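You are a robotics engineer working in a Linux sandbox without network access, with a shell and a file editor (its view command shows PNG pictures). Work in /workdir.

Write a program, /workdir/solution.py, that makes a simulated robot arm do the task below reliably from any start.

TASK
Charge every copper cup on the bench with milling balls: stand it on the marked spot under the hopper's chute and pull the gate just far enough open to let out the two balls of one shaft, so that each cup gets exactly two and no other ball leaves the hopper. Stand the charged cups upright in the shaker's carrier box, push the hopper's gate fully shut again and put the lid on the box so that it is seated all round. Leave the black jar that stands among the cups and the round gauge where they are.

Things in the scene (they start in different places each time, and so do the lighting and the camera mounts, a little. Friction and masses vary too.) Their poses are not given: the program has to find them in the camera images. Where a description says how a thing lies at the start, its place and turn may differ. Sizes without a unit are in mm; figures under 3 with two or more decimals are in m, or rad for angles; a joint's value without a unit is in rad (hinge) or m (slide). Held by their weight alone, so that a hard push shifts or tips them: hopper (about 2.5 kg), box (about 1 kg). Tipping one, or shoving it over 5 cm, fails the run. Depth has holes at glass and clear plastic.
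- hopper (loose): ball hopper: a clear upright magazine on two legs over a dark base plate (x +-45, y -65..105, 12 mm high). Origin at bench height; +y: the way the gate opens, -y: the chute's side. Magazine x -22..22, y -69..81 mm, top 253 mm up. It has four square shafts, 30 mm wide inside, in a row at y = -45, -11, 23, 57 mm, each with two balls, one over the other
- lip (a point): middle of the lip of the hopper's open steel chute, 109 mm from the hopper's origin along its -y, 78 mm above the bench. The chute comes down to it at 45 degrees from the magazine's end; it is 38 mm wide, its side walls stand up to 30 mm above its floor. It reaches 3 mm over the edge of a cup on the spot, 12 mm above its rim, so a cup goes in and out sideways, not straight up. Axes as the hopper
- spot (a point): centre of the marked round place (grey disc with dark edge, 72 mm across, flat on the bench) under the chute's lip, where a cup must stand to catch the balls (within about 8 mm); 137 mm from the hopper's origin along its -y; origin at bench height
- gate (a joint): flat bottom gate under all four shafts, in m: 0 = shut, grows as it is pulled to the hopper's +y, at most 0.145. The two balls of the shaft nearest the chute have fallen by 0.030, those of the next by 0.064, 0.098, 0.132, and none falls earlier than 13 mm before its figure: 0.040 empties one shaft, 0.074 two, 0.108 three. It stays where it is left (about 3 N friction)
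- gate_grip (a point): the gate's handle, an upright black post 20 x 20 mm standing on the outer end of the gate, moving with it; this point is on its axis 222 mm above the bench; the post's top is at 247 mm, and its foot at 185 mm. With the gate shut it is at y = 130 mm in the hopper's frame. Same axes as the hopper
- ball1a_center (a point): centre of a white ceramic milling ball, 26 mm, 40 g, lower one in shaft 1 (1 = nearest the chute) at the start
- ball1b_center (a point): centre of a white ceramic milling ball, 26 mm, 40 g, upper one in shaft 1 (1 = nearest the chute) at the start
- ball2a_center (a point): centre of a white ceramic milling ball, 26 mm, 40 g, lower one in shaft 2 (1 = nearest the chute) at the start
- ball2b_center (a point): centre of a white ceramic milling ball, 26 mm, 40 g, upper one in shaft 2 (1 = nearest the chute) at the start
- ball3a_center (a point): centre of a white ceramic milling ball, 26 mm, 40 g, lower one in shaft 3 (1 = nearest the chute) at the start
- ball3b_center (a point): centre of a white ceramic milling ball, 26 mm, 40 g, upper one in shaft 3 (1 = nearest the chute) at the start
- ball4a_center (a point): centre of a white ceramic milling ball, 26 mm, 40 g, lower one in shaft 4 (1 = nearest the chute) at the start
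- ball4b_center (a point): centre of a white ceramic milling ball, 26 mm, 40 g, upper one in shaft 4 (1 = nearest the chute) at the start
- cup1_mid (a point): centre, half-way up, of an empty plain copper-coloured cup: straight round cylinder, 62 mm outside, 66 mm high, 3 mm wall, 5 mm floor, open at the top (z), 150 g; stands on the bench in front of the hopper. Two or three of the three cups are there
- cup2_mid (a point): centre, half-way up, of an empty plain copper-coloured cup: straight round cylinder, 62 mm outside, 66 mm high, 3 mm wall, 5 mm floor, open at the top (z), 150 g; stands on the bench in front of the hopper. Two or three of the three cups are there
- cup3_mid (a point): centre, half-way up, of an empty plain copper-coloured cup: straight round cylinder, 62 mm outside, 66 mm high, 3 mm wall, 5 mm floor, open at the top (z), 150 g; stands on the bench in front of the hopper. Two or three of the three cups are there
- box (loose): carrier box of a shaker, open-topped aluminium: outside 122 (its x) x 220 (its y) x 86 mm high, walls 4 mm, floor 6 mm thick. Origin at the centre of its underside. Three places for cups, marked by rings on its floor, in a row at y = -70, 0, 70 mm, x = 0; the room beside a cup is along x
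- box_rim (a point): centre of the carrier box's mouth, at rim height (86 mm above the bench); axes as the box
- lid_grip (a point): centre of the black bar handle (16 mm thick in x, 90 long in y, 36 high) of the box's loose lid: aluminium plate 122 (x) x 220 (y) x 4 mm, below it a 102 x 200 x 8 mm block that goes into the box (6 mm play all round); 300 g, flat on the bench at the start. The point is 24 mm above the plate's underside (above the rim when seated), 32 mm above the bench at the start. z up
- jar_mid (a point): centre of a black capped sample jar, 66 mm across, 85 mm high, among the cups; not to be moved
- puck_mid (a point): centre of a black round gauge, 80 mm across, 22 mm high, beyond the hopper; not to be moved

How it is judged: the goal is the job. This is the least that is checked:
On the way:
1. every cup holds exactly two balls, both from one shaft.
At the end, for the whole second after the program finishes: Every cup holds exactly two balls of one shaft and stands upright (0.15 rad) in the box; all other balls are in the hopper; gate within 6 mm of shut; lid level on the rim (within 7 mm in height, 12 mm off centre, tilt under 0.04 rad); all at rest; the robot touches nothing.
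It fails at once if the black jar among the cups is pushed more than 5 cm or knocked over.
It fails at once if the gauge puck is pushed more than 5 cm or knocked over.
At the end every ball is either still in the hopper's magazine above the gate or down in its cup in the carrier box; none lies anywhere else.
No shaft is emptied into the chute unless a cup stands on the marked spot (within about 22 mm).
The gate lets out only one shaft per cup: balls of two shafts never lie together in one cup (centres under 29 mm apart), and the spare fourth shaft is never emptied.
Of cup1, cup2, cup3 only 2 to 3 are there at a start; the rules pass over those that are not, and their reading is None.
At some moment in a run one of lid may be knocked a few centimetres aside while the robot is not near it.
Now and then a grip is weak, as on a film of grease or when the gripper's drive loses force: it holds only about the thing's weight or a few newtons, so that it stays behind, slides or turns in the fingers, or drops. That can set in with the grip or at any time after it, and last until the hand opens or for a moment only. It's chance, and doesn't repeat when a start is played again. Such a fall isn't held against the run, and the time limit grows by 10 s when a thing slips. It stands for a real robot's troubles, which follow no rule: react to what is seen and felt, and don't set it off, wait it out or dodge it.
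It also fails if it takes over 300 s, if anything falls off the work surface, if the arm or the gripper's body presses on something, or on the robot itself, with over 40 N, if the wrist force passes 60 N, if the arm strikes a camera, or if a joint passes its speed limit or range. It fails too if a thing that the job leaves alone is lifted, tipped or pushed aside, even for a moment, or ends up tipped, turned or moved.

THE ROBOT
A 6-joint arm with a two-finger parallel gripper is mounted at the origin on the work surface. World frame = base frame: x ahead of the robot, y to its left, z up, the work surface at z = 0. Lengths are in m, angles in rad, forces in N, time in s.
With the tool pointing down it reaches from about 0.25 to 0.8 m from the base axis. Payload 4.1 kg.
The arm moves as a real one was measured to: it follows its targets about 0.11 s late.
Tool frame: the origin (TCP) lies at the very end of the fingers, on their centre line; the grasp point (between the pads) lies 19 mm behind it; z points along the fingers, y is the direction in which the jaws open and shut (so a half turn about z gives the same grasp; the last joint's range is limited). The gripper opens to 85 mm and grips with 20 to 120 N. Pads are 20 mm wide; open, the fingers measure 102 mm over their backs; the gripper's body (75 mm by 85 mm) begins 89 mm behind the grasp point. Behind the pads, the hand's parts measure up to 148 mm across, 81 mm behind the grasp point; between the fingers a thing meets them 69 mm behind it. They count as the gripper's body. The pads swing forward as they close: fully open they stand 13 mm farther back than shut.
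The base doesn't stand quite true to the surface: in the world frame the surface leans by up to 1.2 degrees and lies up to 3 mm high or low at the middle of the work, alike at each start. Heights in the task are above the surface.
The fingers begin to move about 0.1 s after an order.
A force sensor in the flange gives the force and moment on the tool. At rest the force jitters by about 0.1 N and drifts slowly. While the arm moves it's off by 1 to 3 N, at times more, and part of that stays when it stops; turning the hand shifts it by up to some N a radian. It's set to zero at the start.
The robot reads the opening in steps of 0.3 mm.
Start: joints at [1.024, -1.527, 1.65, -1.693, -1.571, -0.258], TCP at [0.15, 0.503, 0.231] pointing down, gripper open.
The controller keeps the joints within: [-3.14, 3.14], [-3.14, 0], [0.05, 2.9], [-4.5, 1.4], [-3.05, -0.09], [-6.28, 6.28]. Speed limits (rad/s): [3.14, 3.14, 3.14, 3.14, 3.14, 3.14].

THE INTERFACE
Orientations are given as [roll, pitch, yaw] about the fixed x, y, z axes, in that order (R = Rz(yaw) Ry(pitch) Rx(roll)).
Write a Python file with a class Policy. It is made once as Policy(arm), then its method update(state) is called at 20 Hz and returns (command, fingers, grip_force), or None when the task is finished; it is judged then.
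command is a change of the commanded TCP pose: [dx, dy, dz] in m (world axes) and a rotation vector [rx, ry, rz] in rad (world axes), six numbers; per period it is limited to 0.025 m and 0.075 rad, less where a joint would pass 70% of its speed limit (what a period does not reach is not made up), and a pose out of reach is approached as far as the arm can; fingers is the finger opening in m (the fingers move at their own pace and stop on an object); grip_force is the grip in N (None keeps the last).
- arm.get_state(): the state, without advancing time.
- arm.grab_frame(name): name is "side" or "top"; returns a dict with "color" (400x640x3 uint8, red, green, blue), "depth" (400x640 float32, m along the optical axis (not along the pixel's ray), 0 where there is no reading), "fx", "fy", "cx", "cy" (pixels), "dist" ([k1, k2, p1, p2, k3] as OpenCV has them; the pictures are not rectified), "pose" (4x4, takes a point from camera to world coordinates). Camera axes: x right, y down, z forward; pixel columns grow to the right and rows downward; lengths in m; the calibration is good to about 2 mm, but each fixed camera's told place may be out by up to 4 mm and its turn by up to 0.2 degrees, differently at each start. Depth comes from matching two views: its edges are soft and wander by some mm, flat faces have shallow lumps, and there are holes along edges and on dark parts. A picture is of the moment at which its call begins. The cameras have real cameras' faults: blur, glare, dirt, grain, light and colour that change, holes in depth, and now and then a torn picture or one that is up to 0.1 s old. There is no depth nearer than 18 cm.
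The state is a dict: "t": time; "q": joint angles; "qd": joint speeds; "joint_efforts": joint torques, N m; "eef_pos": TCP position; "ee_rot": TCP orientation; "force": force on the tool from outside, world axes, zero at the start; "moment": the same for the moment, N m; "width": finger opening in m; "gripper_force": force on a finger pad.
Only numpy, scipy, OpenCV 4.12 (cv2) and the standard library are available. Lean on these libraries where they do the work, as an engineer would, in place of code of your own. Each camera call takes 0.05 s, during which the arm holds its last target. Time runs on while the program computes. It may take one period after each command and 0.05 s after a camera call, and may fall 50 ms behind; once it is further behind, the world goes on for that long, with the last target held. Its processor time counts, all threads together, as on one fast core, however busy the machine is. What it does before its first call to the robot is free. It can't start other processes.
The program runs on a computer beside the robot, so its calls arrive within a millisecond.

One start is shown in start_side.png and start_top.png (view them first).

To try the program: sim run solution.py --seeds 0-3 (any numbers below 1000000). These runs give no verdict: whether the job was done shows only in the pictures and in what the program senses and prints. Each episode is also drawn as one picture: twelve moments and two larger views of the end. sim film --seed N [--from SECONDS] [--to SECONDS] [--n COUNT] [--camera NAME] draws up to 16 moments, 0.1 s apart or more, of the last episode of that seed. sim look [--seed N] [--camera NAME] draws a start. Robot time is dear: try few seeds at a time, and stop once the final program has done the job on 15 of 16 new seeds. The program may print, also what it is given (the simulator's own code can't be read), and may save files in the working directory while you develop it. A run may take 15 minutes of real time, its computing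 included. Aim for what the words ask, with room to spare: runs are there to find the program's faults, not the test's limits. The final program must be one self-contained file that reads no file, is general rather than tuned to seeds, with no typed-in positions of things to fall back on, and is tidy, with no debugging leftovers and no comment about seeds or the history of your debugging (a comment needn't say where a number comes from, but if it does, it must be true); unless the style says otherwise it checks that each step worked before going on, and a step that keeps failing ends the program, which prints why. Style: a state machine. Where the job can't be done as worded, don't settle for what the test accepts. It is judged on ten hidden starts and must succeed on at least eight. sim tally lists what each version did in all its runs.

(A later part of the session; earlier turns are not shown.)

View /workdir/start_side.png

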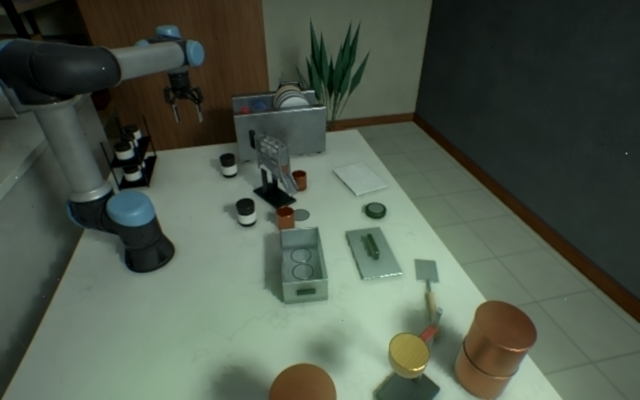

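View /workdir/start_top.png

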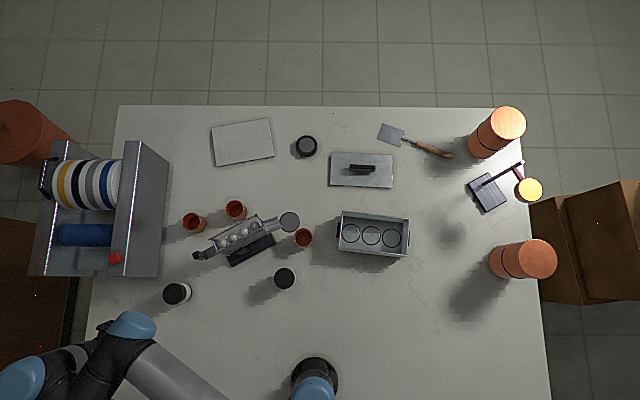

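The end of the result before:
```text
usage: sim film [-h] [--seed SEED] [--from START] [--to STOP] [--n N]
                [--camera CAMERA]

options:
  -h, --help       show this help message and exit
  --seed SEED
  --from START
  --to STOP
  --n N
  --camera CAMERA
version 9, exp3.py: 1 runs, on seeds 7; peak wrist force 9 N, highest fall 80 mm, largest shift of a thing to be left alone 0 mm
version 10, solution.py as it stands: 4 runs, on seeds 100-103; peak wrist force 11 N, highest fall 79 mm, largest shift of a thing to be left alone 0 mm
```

```bash
cd /workdir && sim film --seed 100 --camera top --from 103 --to 104 --n 1; python -c "
import cv2,glob,os
f=max(glob.glob('pics/*.png'),key=os.path.getmtime);print(f,cv2.imread(f).shape)"
```

```bash
cd /workdir && sim run solution.py --seeds 104-107
```

```text
picture: /workdir/pics/part_1_100.png
pics/part_1_100.png (450, 1200, 3)
```

```text
seed 104: ran (150.83 s, 9.13 s of it while the program computed)
  peaks (forces smoothed over 0.04 s; joint_speed as a share of its limit): {'wrist_N': 24.55, 'joint_speed': 0.56}
  printed:
    33.3 s, STAND_CUP: the hand ran into something (22 N)
    Done: 2 cups charged and packed, gate shut, lid seated.
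seed 105: ran (145.67 s, 8.53 s of it while the program computed)
  peaks (forces smoothed over 0.04 s; joint_speed as a share of its limit): {'wrist_N': 8.88, 'joint_speed': 0.57}
  printed:
    Done: 2 cups charged and packed, gate shut, lid seated.
seed 106: ran (184.3 s, 10.7 s of it while the program computed)
  peaks (forces smoothed over 0.04 s; joint_speed as a share of its limit): {'wrist_N': 9.0, 'joint_speed': 0.57}
  printed:
    134.2 s, PACK_CUP: the grip on the cup went weak
    Done: 3 cups charged and packed, gate shut, lid seated.
seed 107: ran (119.29 s, 7.04 s of it while the program computed)
  peaks (forces smoothed over 0.04 s; joint_speed as a share of its limit): {'wrist_N': 9.59, 'joint_speed': 0.57}
  printed:
    Done: 2 cups charged and packed, gate shut, lid seated.
seed 104 drawn, picture: /workdir/pics/film_43_104.png
seed 105 drawn, picture: /workdir/pics/film_43_105.png
seed 106 drawn, picture: /workdir/pics/film_43_106.png
seed 107 drawn, picture: /workdir/pics/film_43_107.png
4 run
```

View /workdir/pics/film_43_104.png

```bash
cd /workdir && sim film --seed 104 --camera side --from 26 --to 37 --n 12;  sim film --seed 104 --camera top --from 24 --to 42 --n 12; sim tally | tail -1
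```

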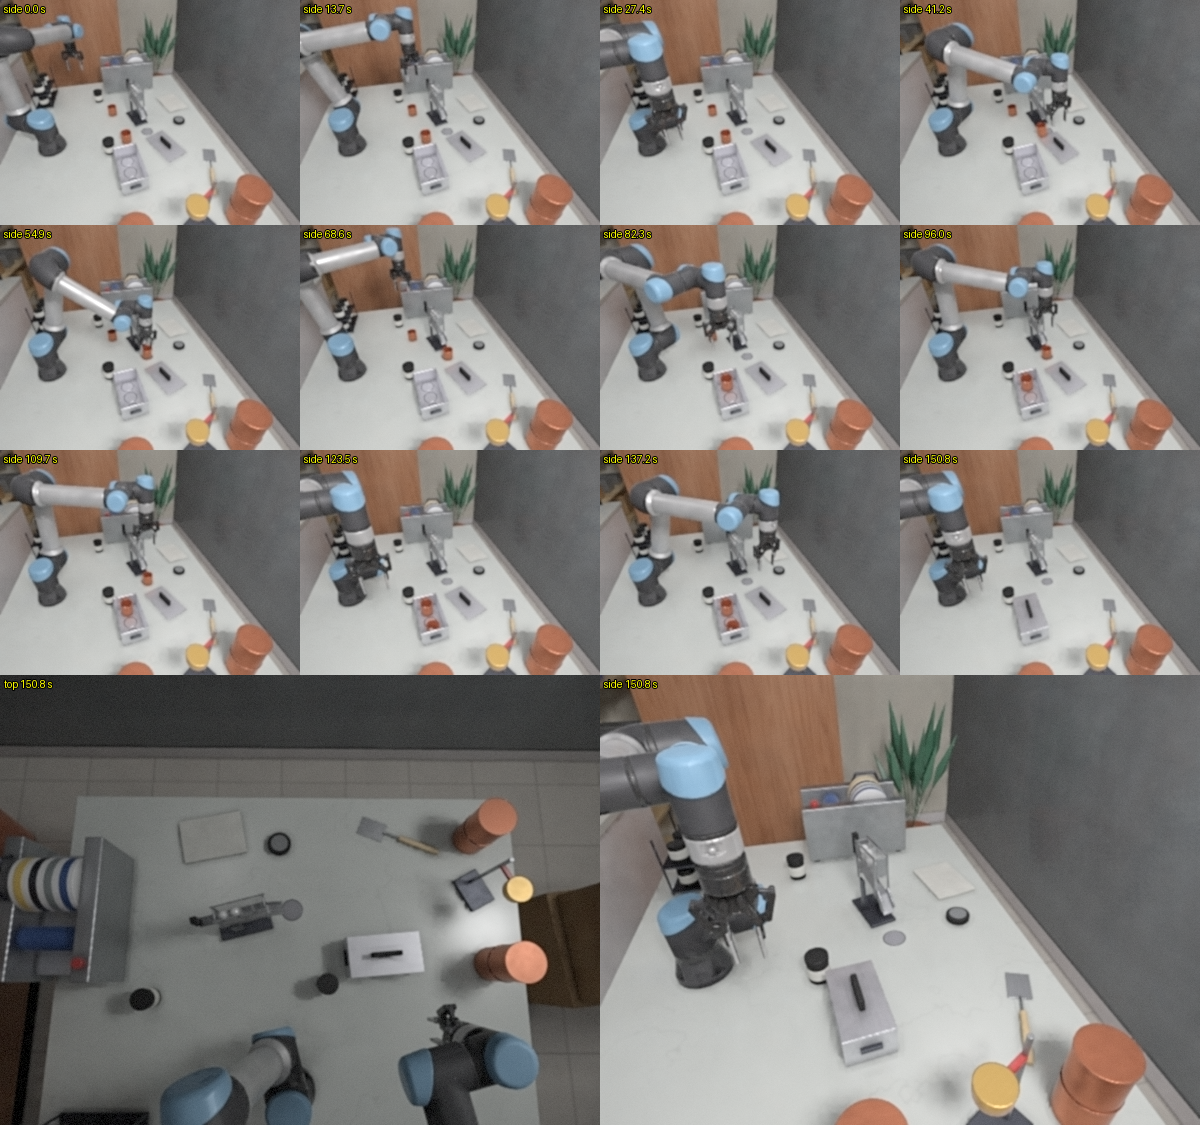

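```text
picture: /workdir/pics/part_2_104.png
picture: /workdir/pics/part_3_104.png
version 10, solution.py as it stands: 8 runs, on seeds 100-107; peak wrist force 25 N, highest fall 108 mm, largest shift of a thing to be left alone 0 mm
```

View /workdir/pics/part_2_104.png

View /workdir/pics/part_3_104.png

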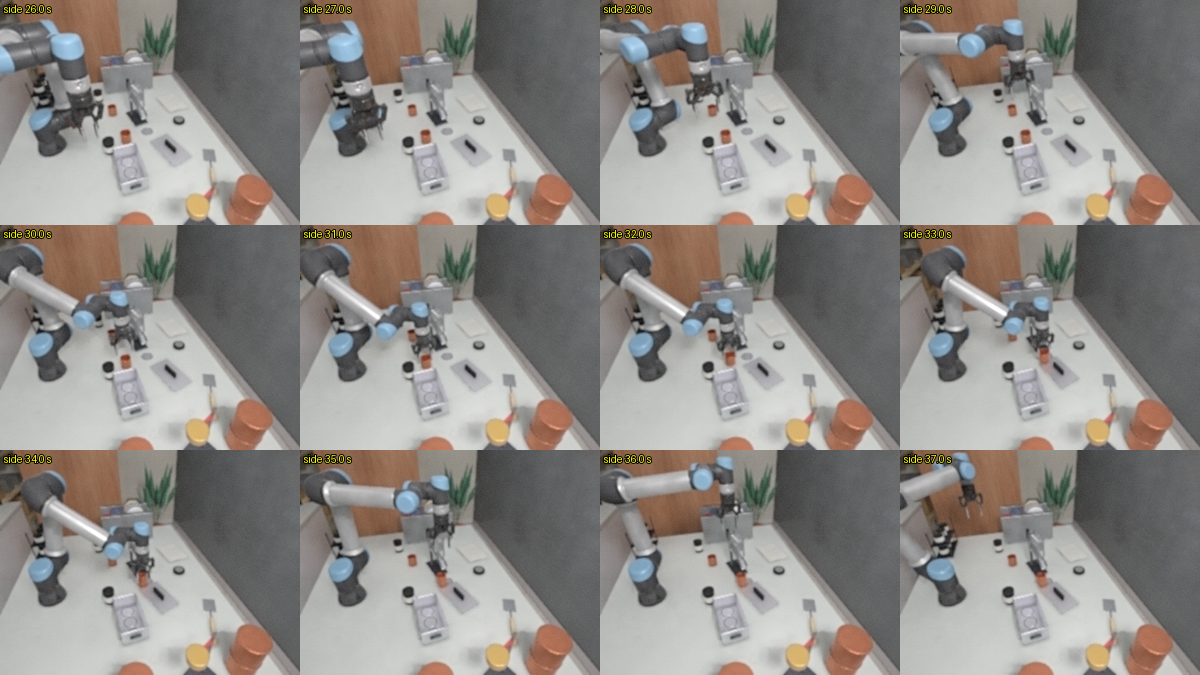

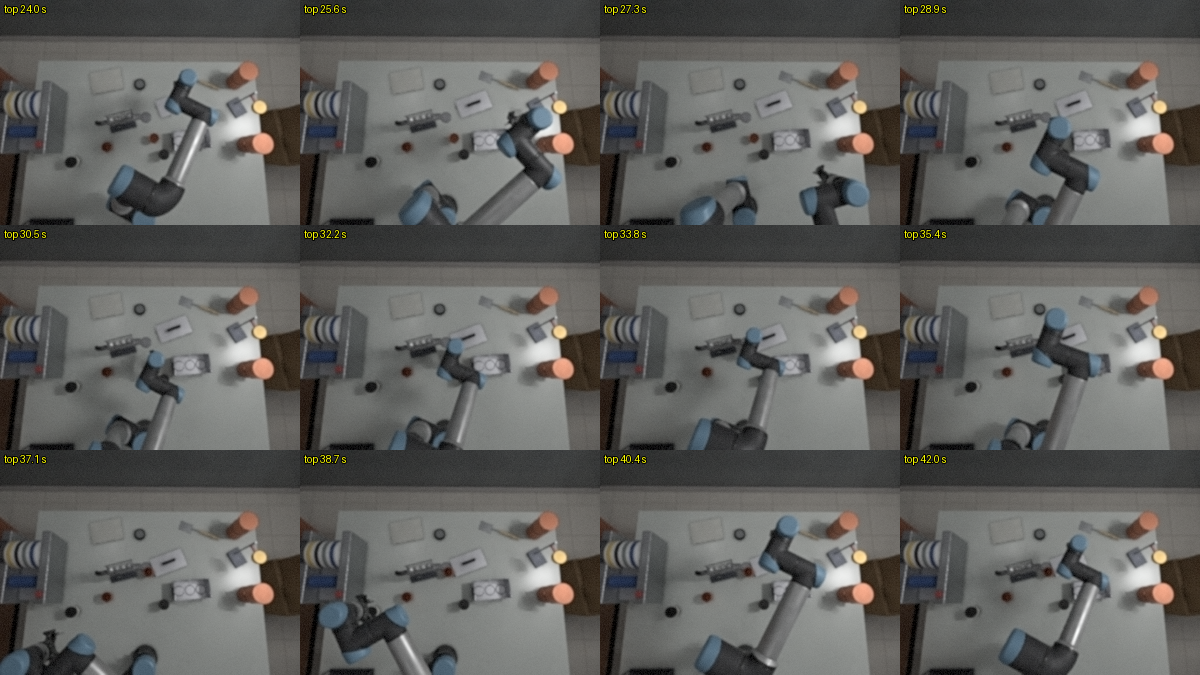

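```bash
cd /workdir && cat > chk.py <<'E'
import sys,subprocess,cv2,numpy as np,glob,os
rows=[]
for a in sys.argv[1:]:
    s,T=a.split(':');T=float(T);row=[]
    for t in (T-25,T-14.2):
        o=subprocess.run(f'sim film --seed {s} --camera top --from {t} --to {t+1.2} --n 2',shell=True,capture_output=True,text=True).stdout
        im=cv2.imread(o.split()[-1])
        c=im[190:330,270:500]
        c=cv2.resize(c,None,fx=2.6,fy=2.6,interpolation=cv2.INTER_CUBIC)
        c=(255*(c/255.)**0.65).astype(np.uint8)
        cv2.putText(c,f'{s} {t:.0f}',(5,18),0,0.6,(0,255,255),2);row.append(c)
    rows.append(np.hstack(row))
cv2.imwrite('pics/chk.png',np.vstack(rows))
E
cat > ends.py <<'E'
import sys,cv2,numpy as np,glob,os
cv2.imwrite('pics/ends.png',np.vstack([cv2.imread(max(glob.glob(f'pics/film_*_{s}.png'),key=os.path.getmtime))[770:1100] for s in sys.argv[1:]]))
E
python ends.py 105 106 107; python chk.py 100:119.3 101:120.7 102:143.5 103:128
```

View /workdir/pics/ends.png

View /workdir/pics/chk.png

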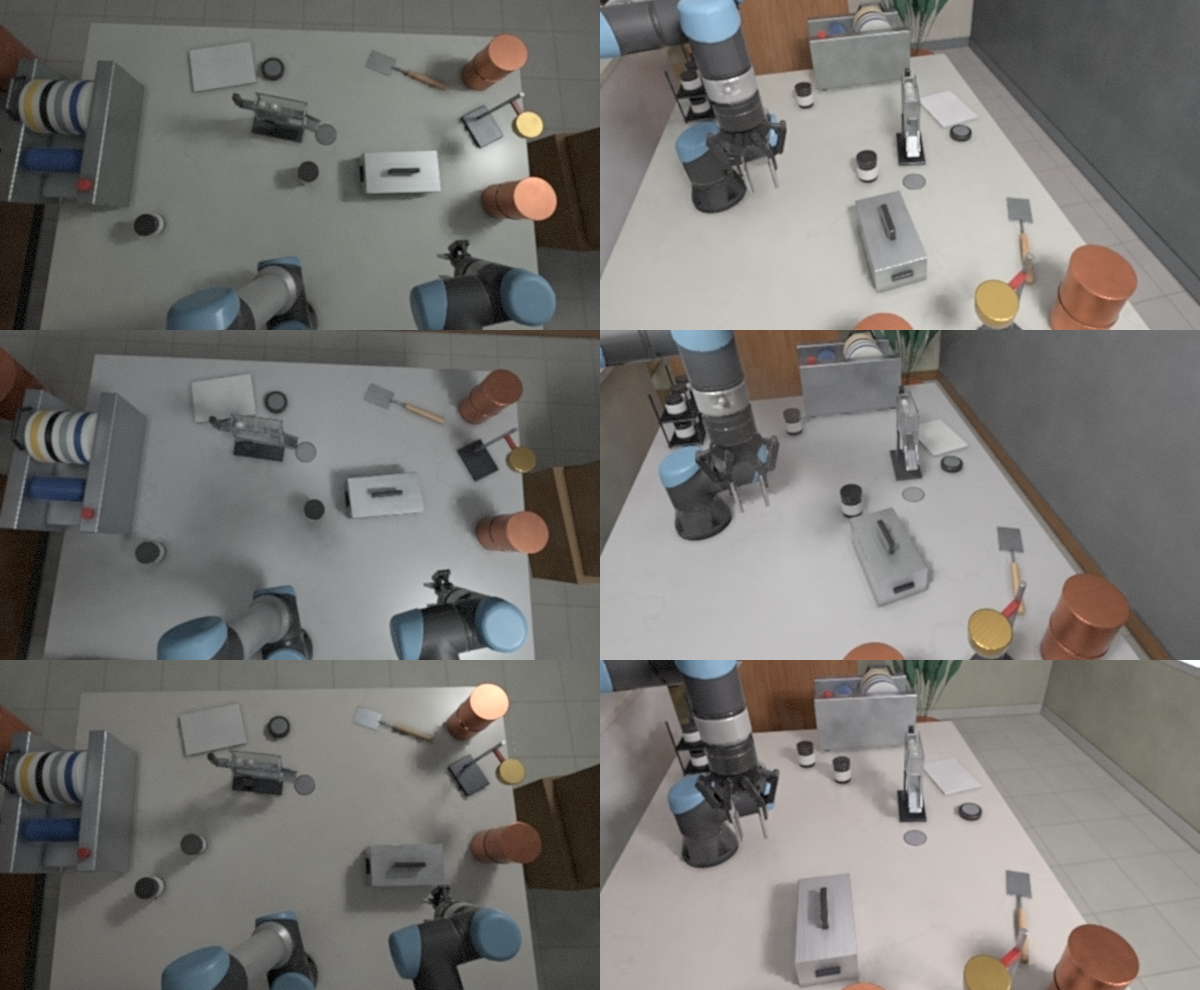

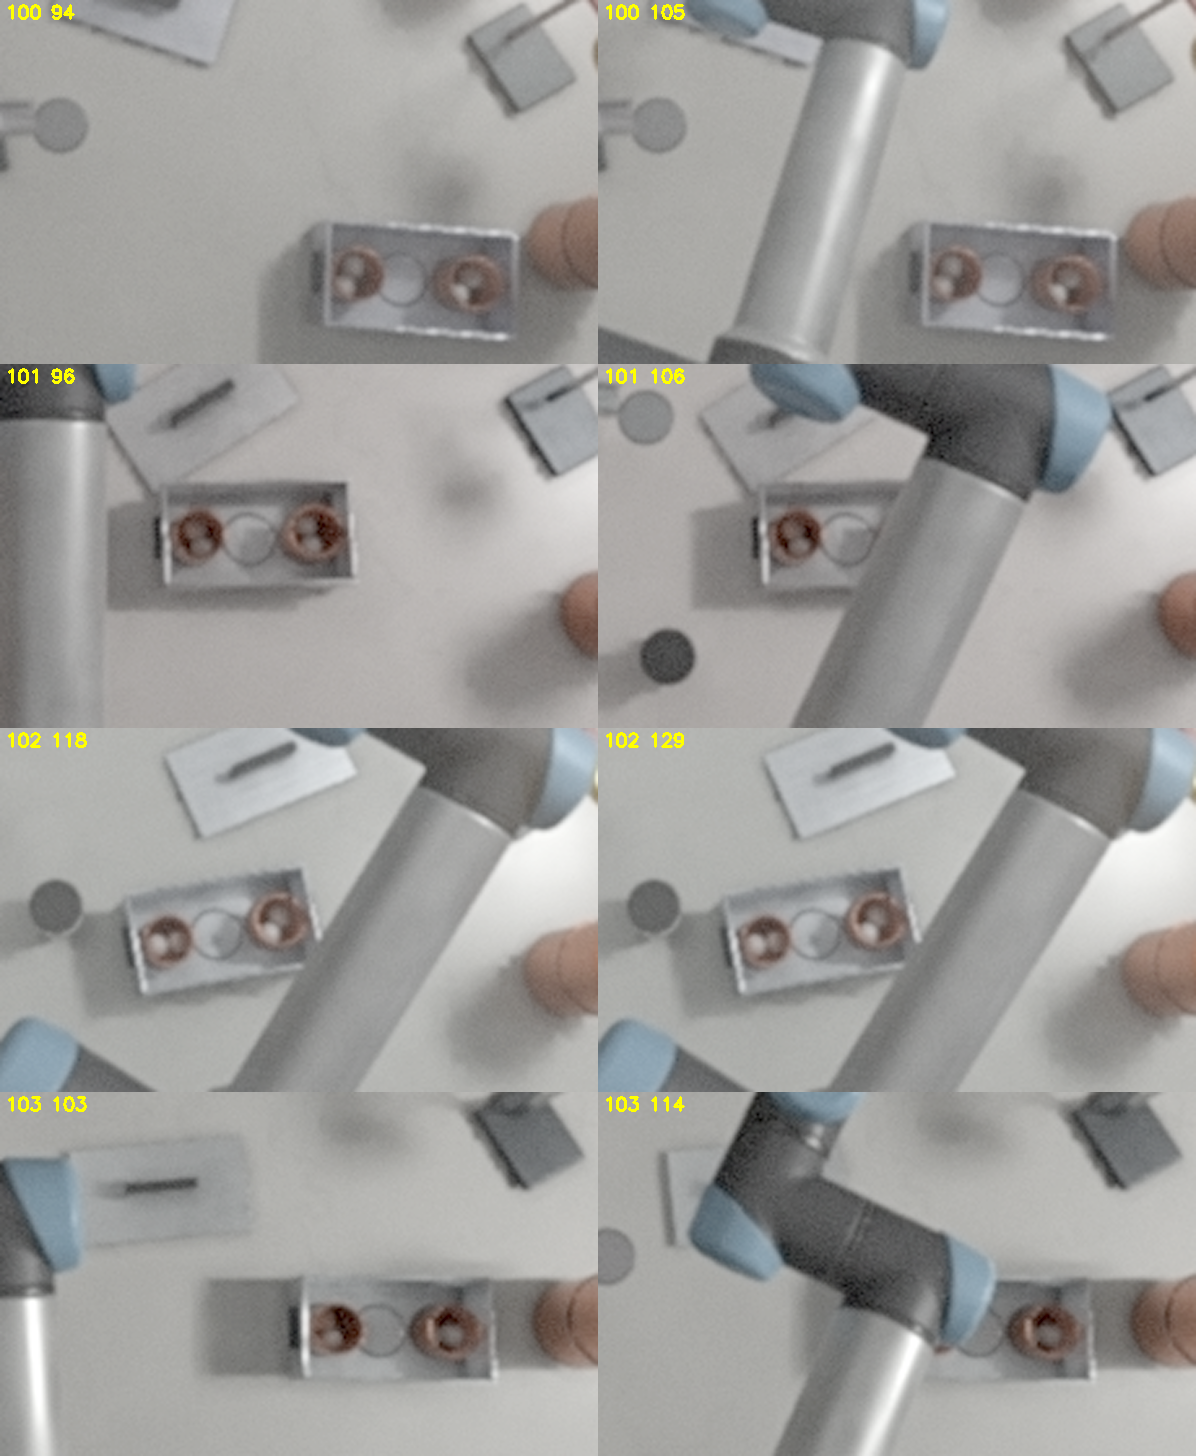

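```bash
cd /workdir && sim run solution.py --seeds 108-111
```

```text
seed 108: ran (164.46 s, 9.01 s of it while the program computed)
  peaks (forces smoothed over 0.04 s; joint_speed as a share of its limit): {'wrist_N': 8.13, 'joint_speed': 0.5}
  printed:
    Done: 3 cups charged and packed, gate shut, lid seated.
seed 109: ran (174.33 s, 10.78 s of it while the program computed)
  peaks (forces smoothed over 0.04 s; joint_speed as a share of its limit): {'wrist_N': 8.61, 'joint_speed': 0.57}
  printed:
    Stopped: SHUT_GATE was needed more than 5 times: it did not have the wanted result.
seed 110: ran (118.63 s, 7.13 s of it while the program computed)
  peaks (forces smoothed over 0.04 s; joint_speed as a share of its limit): {'wrist_N': 8.73, 'joint_speed': 0.56}
  printed:
    Done: 2 cups charged and packed, gate shut, lid seated.
seed 111: ran (174.85 s, 9.95 s of it while the program computed)
  peaks (forces smoothed over 0.04 s; joint_speed as a share of its limit): {'wrist_N': 8.36, 'joint_speed': 0.57}
  printed:
    80.3 s, PACK_CUP: the grip on the cup went weak
    Done: 3 cups charged and packed, gate shut, lid seated.
seed 108 drawn, picture: /workdir/pics/film_47_108.png
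seed 109 drawn, picture: /workdir/pics/film_47_109.png
seed 110 drawn, picture: /workdir/pics/film_47_110.png
seed 111 drawn, picture: /workdir/pics/film_47_111.png
4 run
```

View /workdir/pics/film_47_109.png

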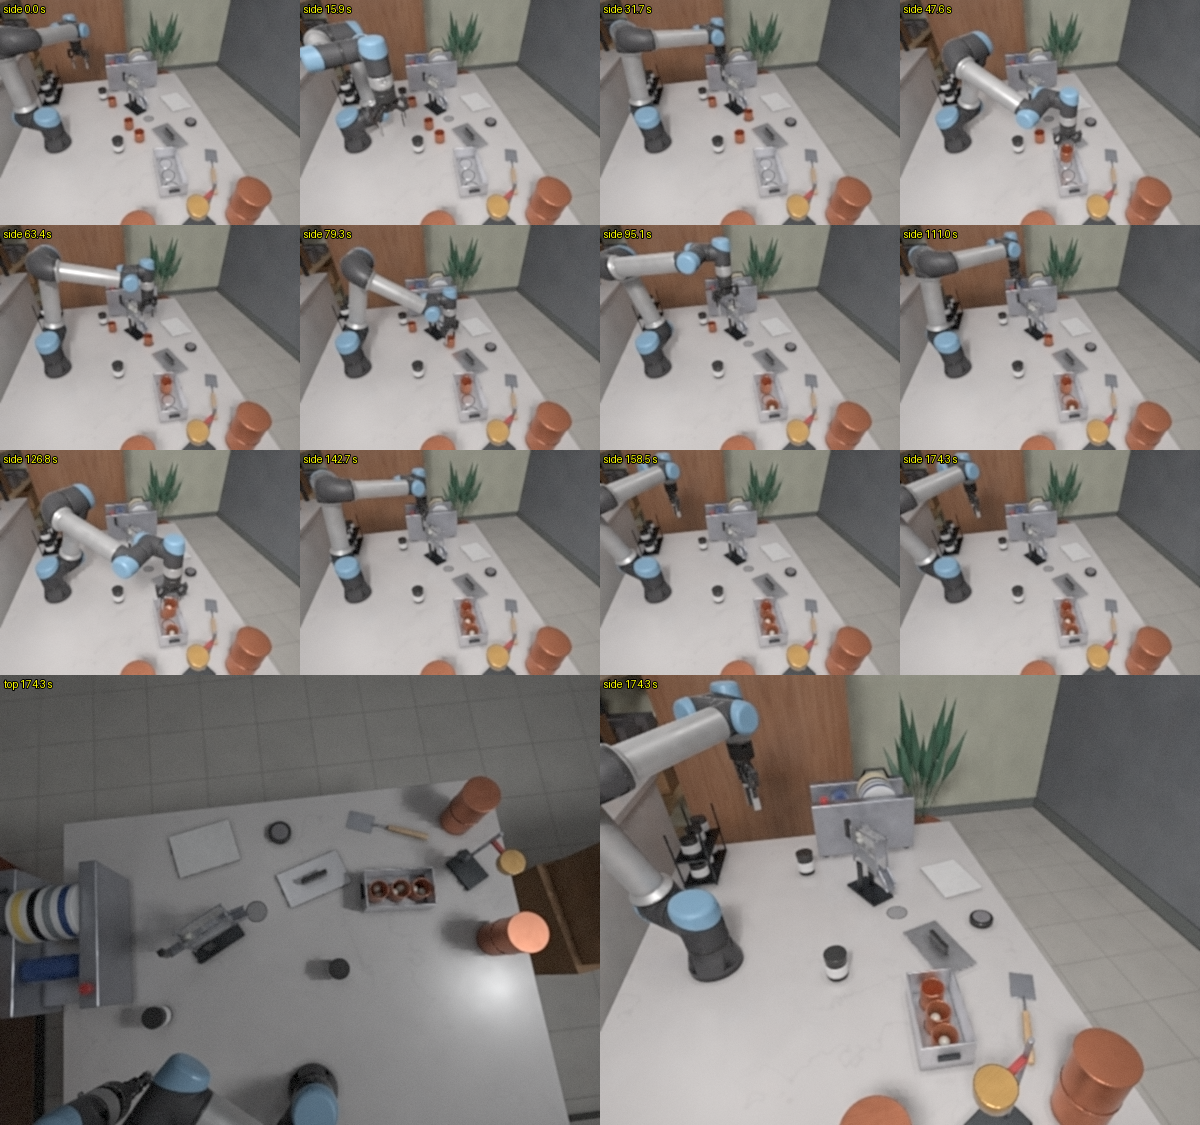

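```bash
cd /workdir && cat cap.py vis.py | head -80; ls data | head -40
```

```text
import numpy as np, pickle, time, os
class Policy:
    def __init__(s, arm):
        s.arm=arm
    def update(s, st):
        d={'state':st}
        d['top']=[s.arm.grab_frame('top') for i in range(8)]
        d['side']=[s.arm.grab_frame('side') for i in range(8)]
        n=len(os.listdir('/workdir/data'))
        pickle.dump(d,open('/workdir/data/c%02d.pkl'%n,'wb'))
        print(n)
        return None
import numpy as np, cv2, pickle
def load(i): return pickle.load(open('/workdir/data/c%02d.pkl'%i,'rb'))
def K(f): return np.array([[f['fx'],0,f['cx']],[0,f['fy'],f['cy']],[0,0,1]])
def med(fr):
    c=np.median([f['color'] for f in fr],0).astype(np.uint8)
    D=np.array([f['depth'] for f in fr]); D[D==0]=np.nan
    import warnings; warnings.simplefilter('ignore')
    return c,np.nanmedian(D,0)
def cloud(f,d):
    u,v=np.meshgrid(np.arange(640.),np.arange(400.))
    n=cv2.undistortPoints(np.stack([u,v],-1).reshape(-1,1,2),K(f),f['dist']).reshape(400,640,2)
    r=np.dstack([n,np.ones((400,640))])
    return (r*d[...,None])@f['pose'][:3,:3].T+f['pose'][:3,3]
c00.pkl
c01.pkl
c02.pkl
c03.pkl
c04.pkl
c05.pkl
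c06.pkl
c07.pkl
c08.pkl
c09.pkl
c10.pkl
c11.pkl
c12.pkl
c13.pkl
c14.pkl
c15.pkl
c16.pkl
c17.pkl
c18.pkl
c19.pkl
c20.pkl
c21.pkl
c22.pkl
c23.pkl
```

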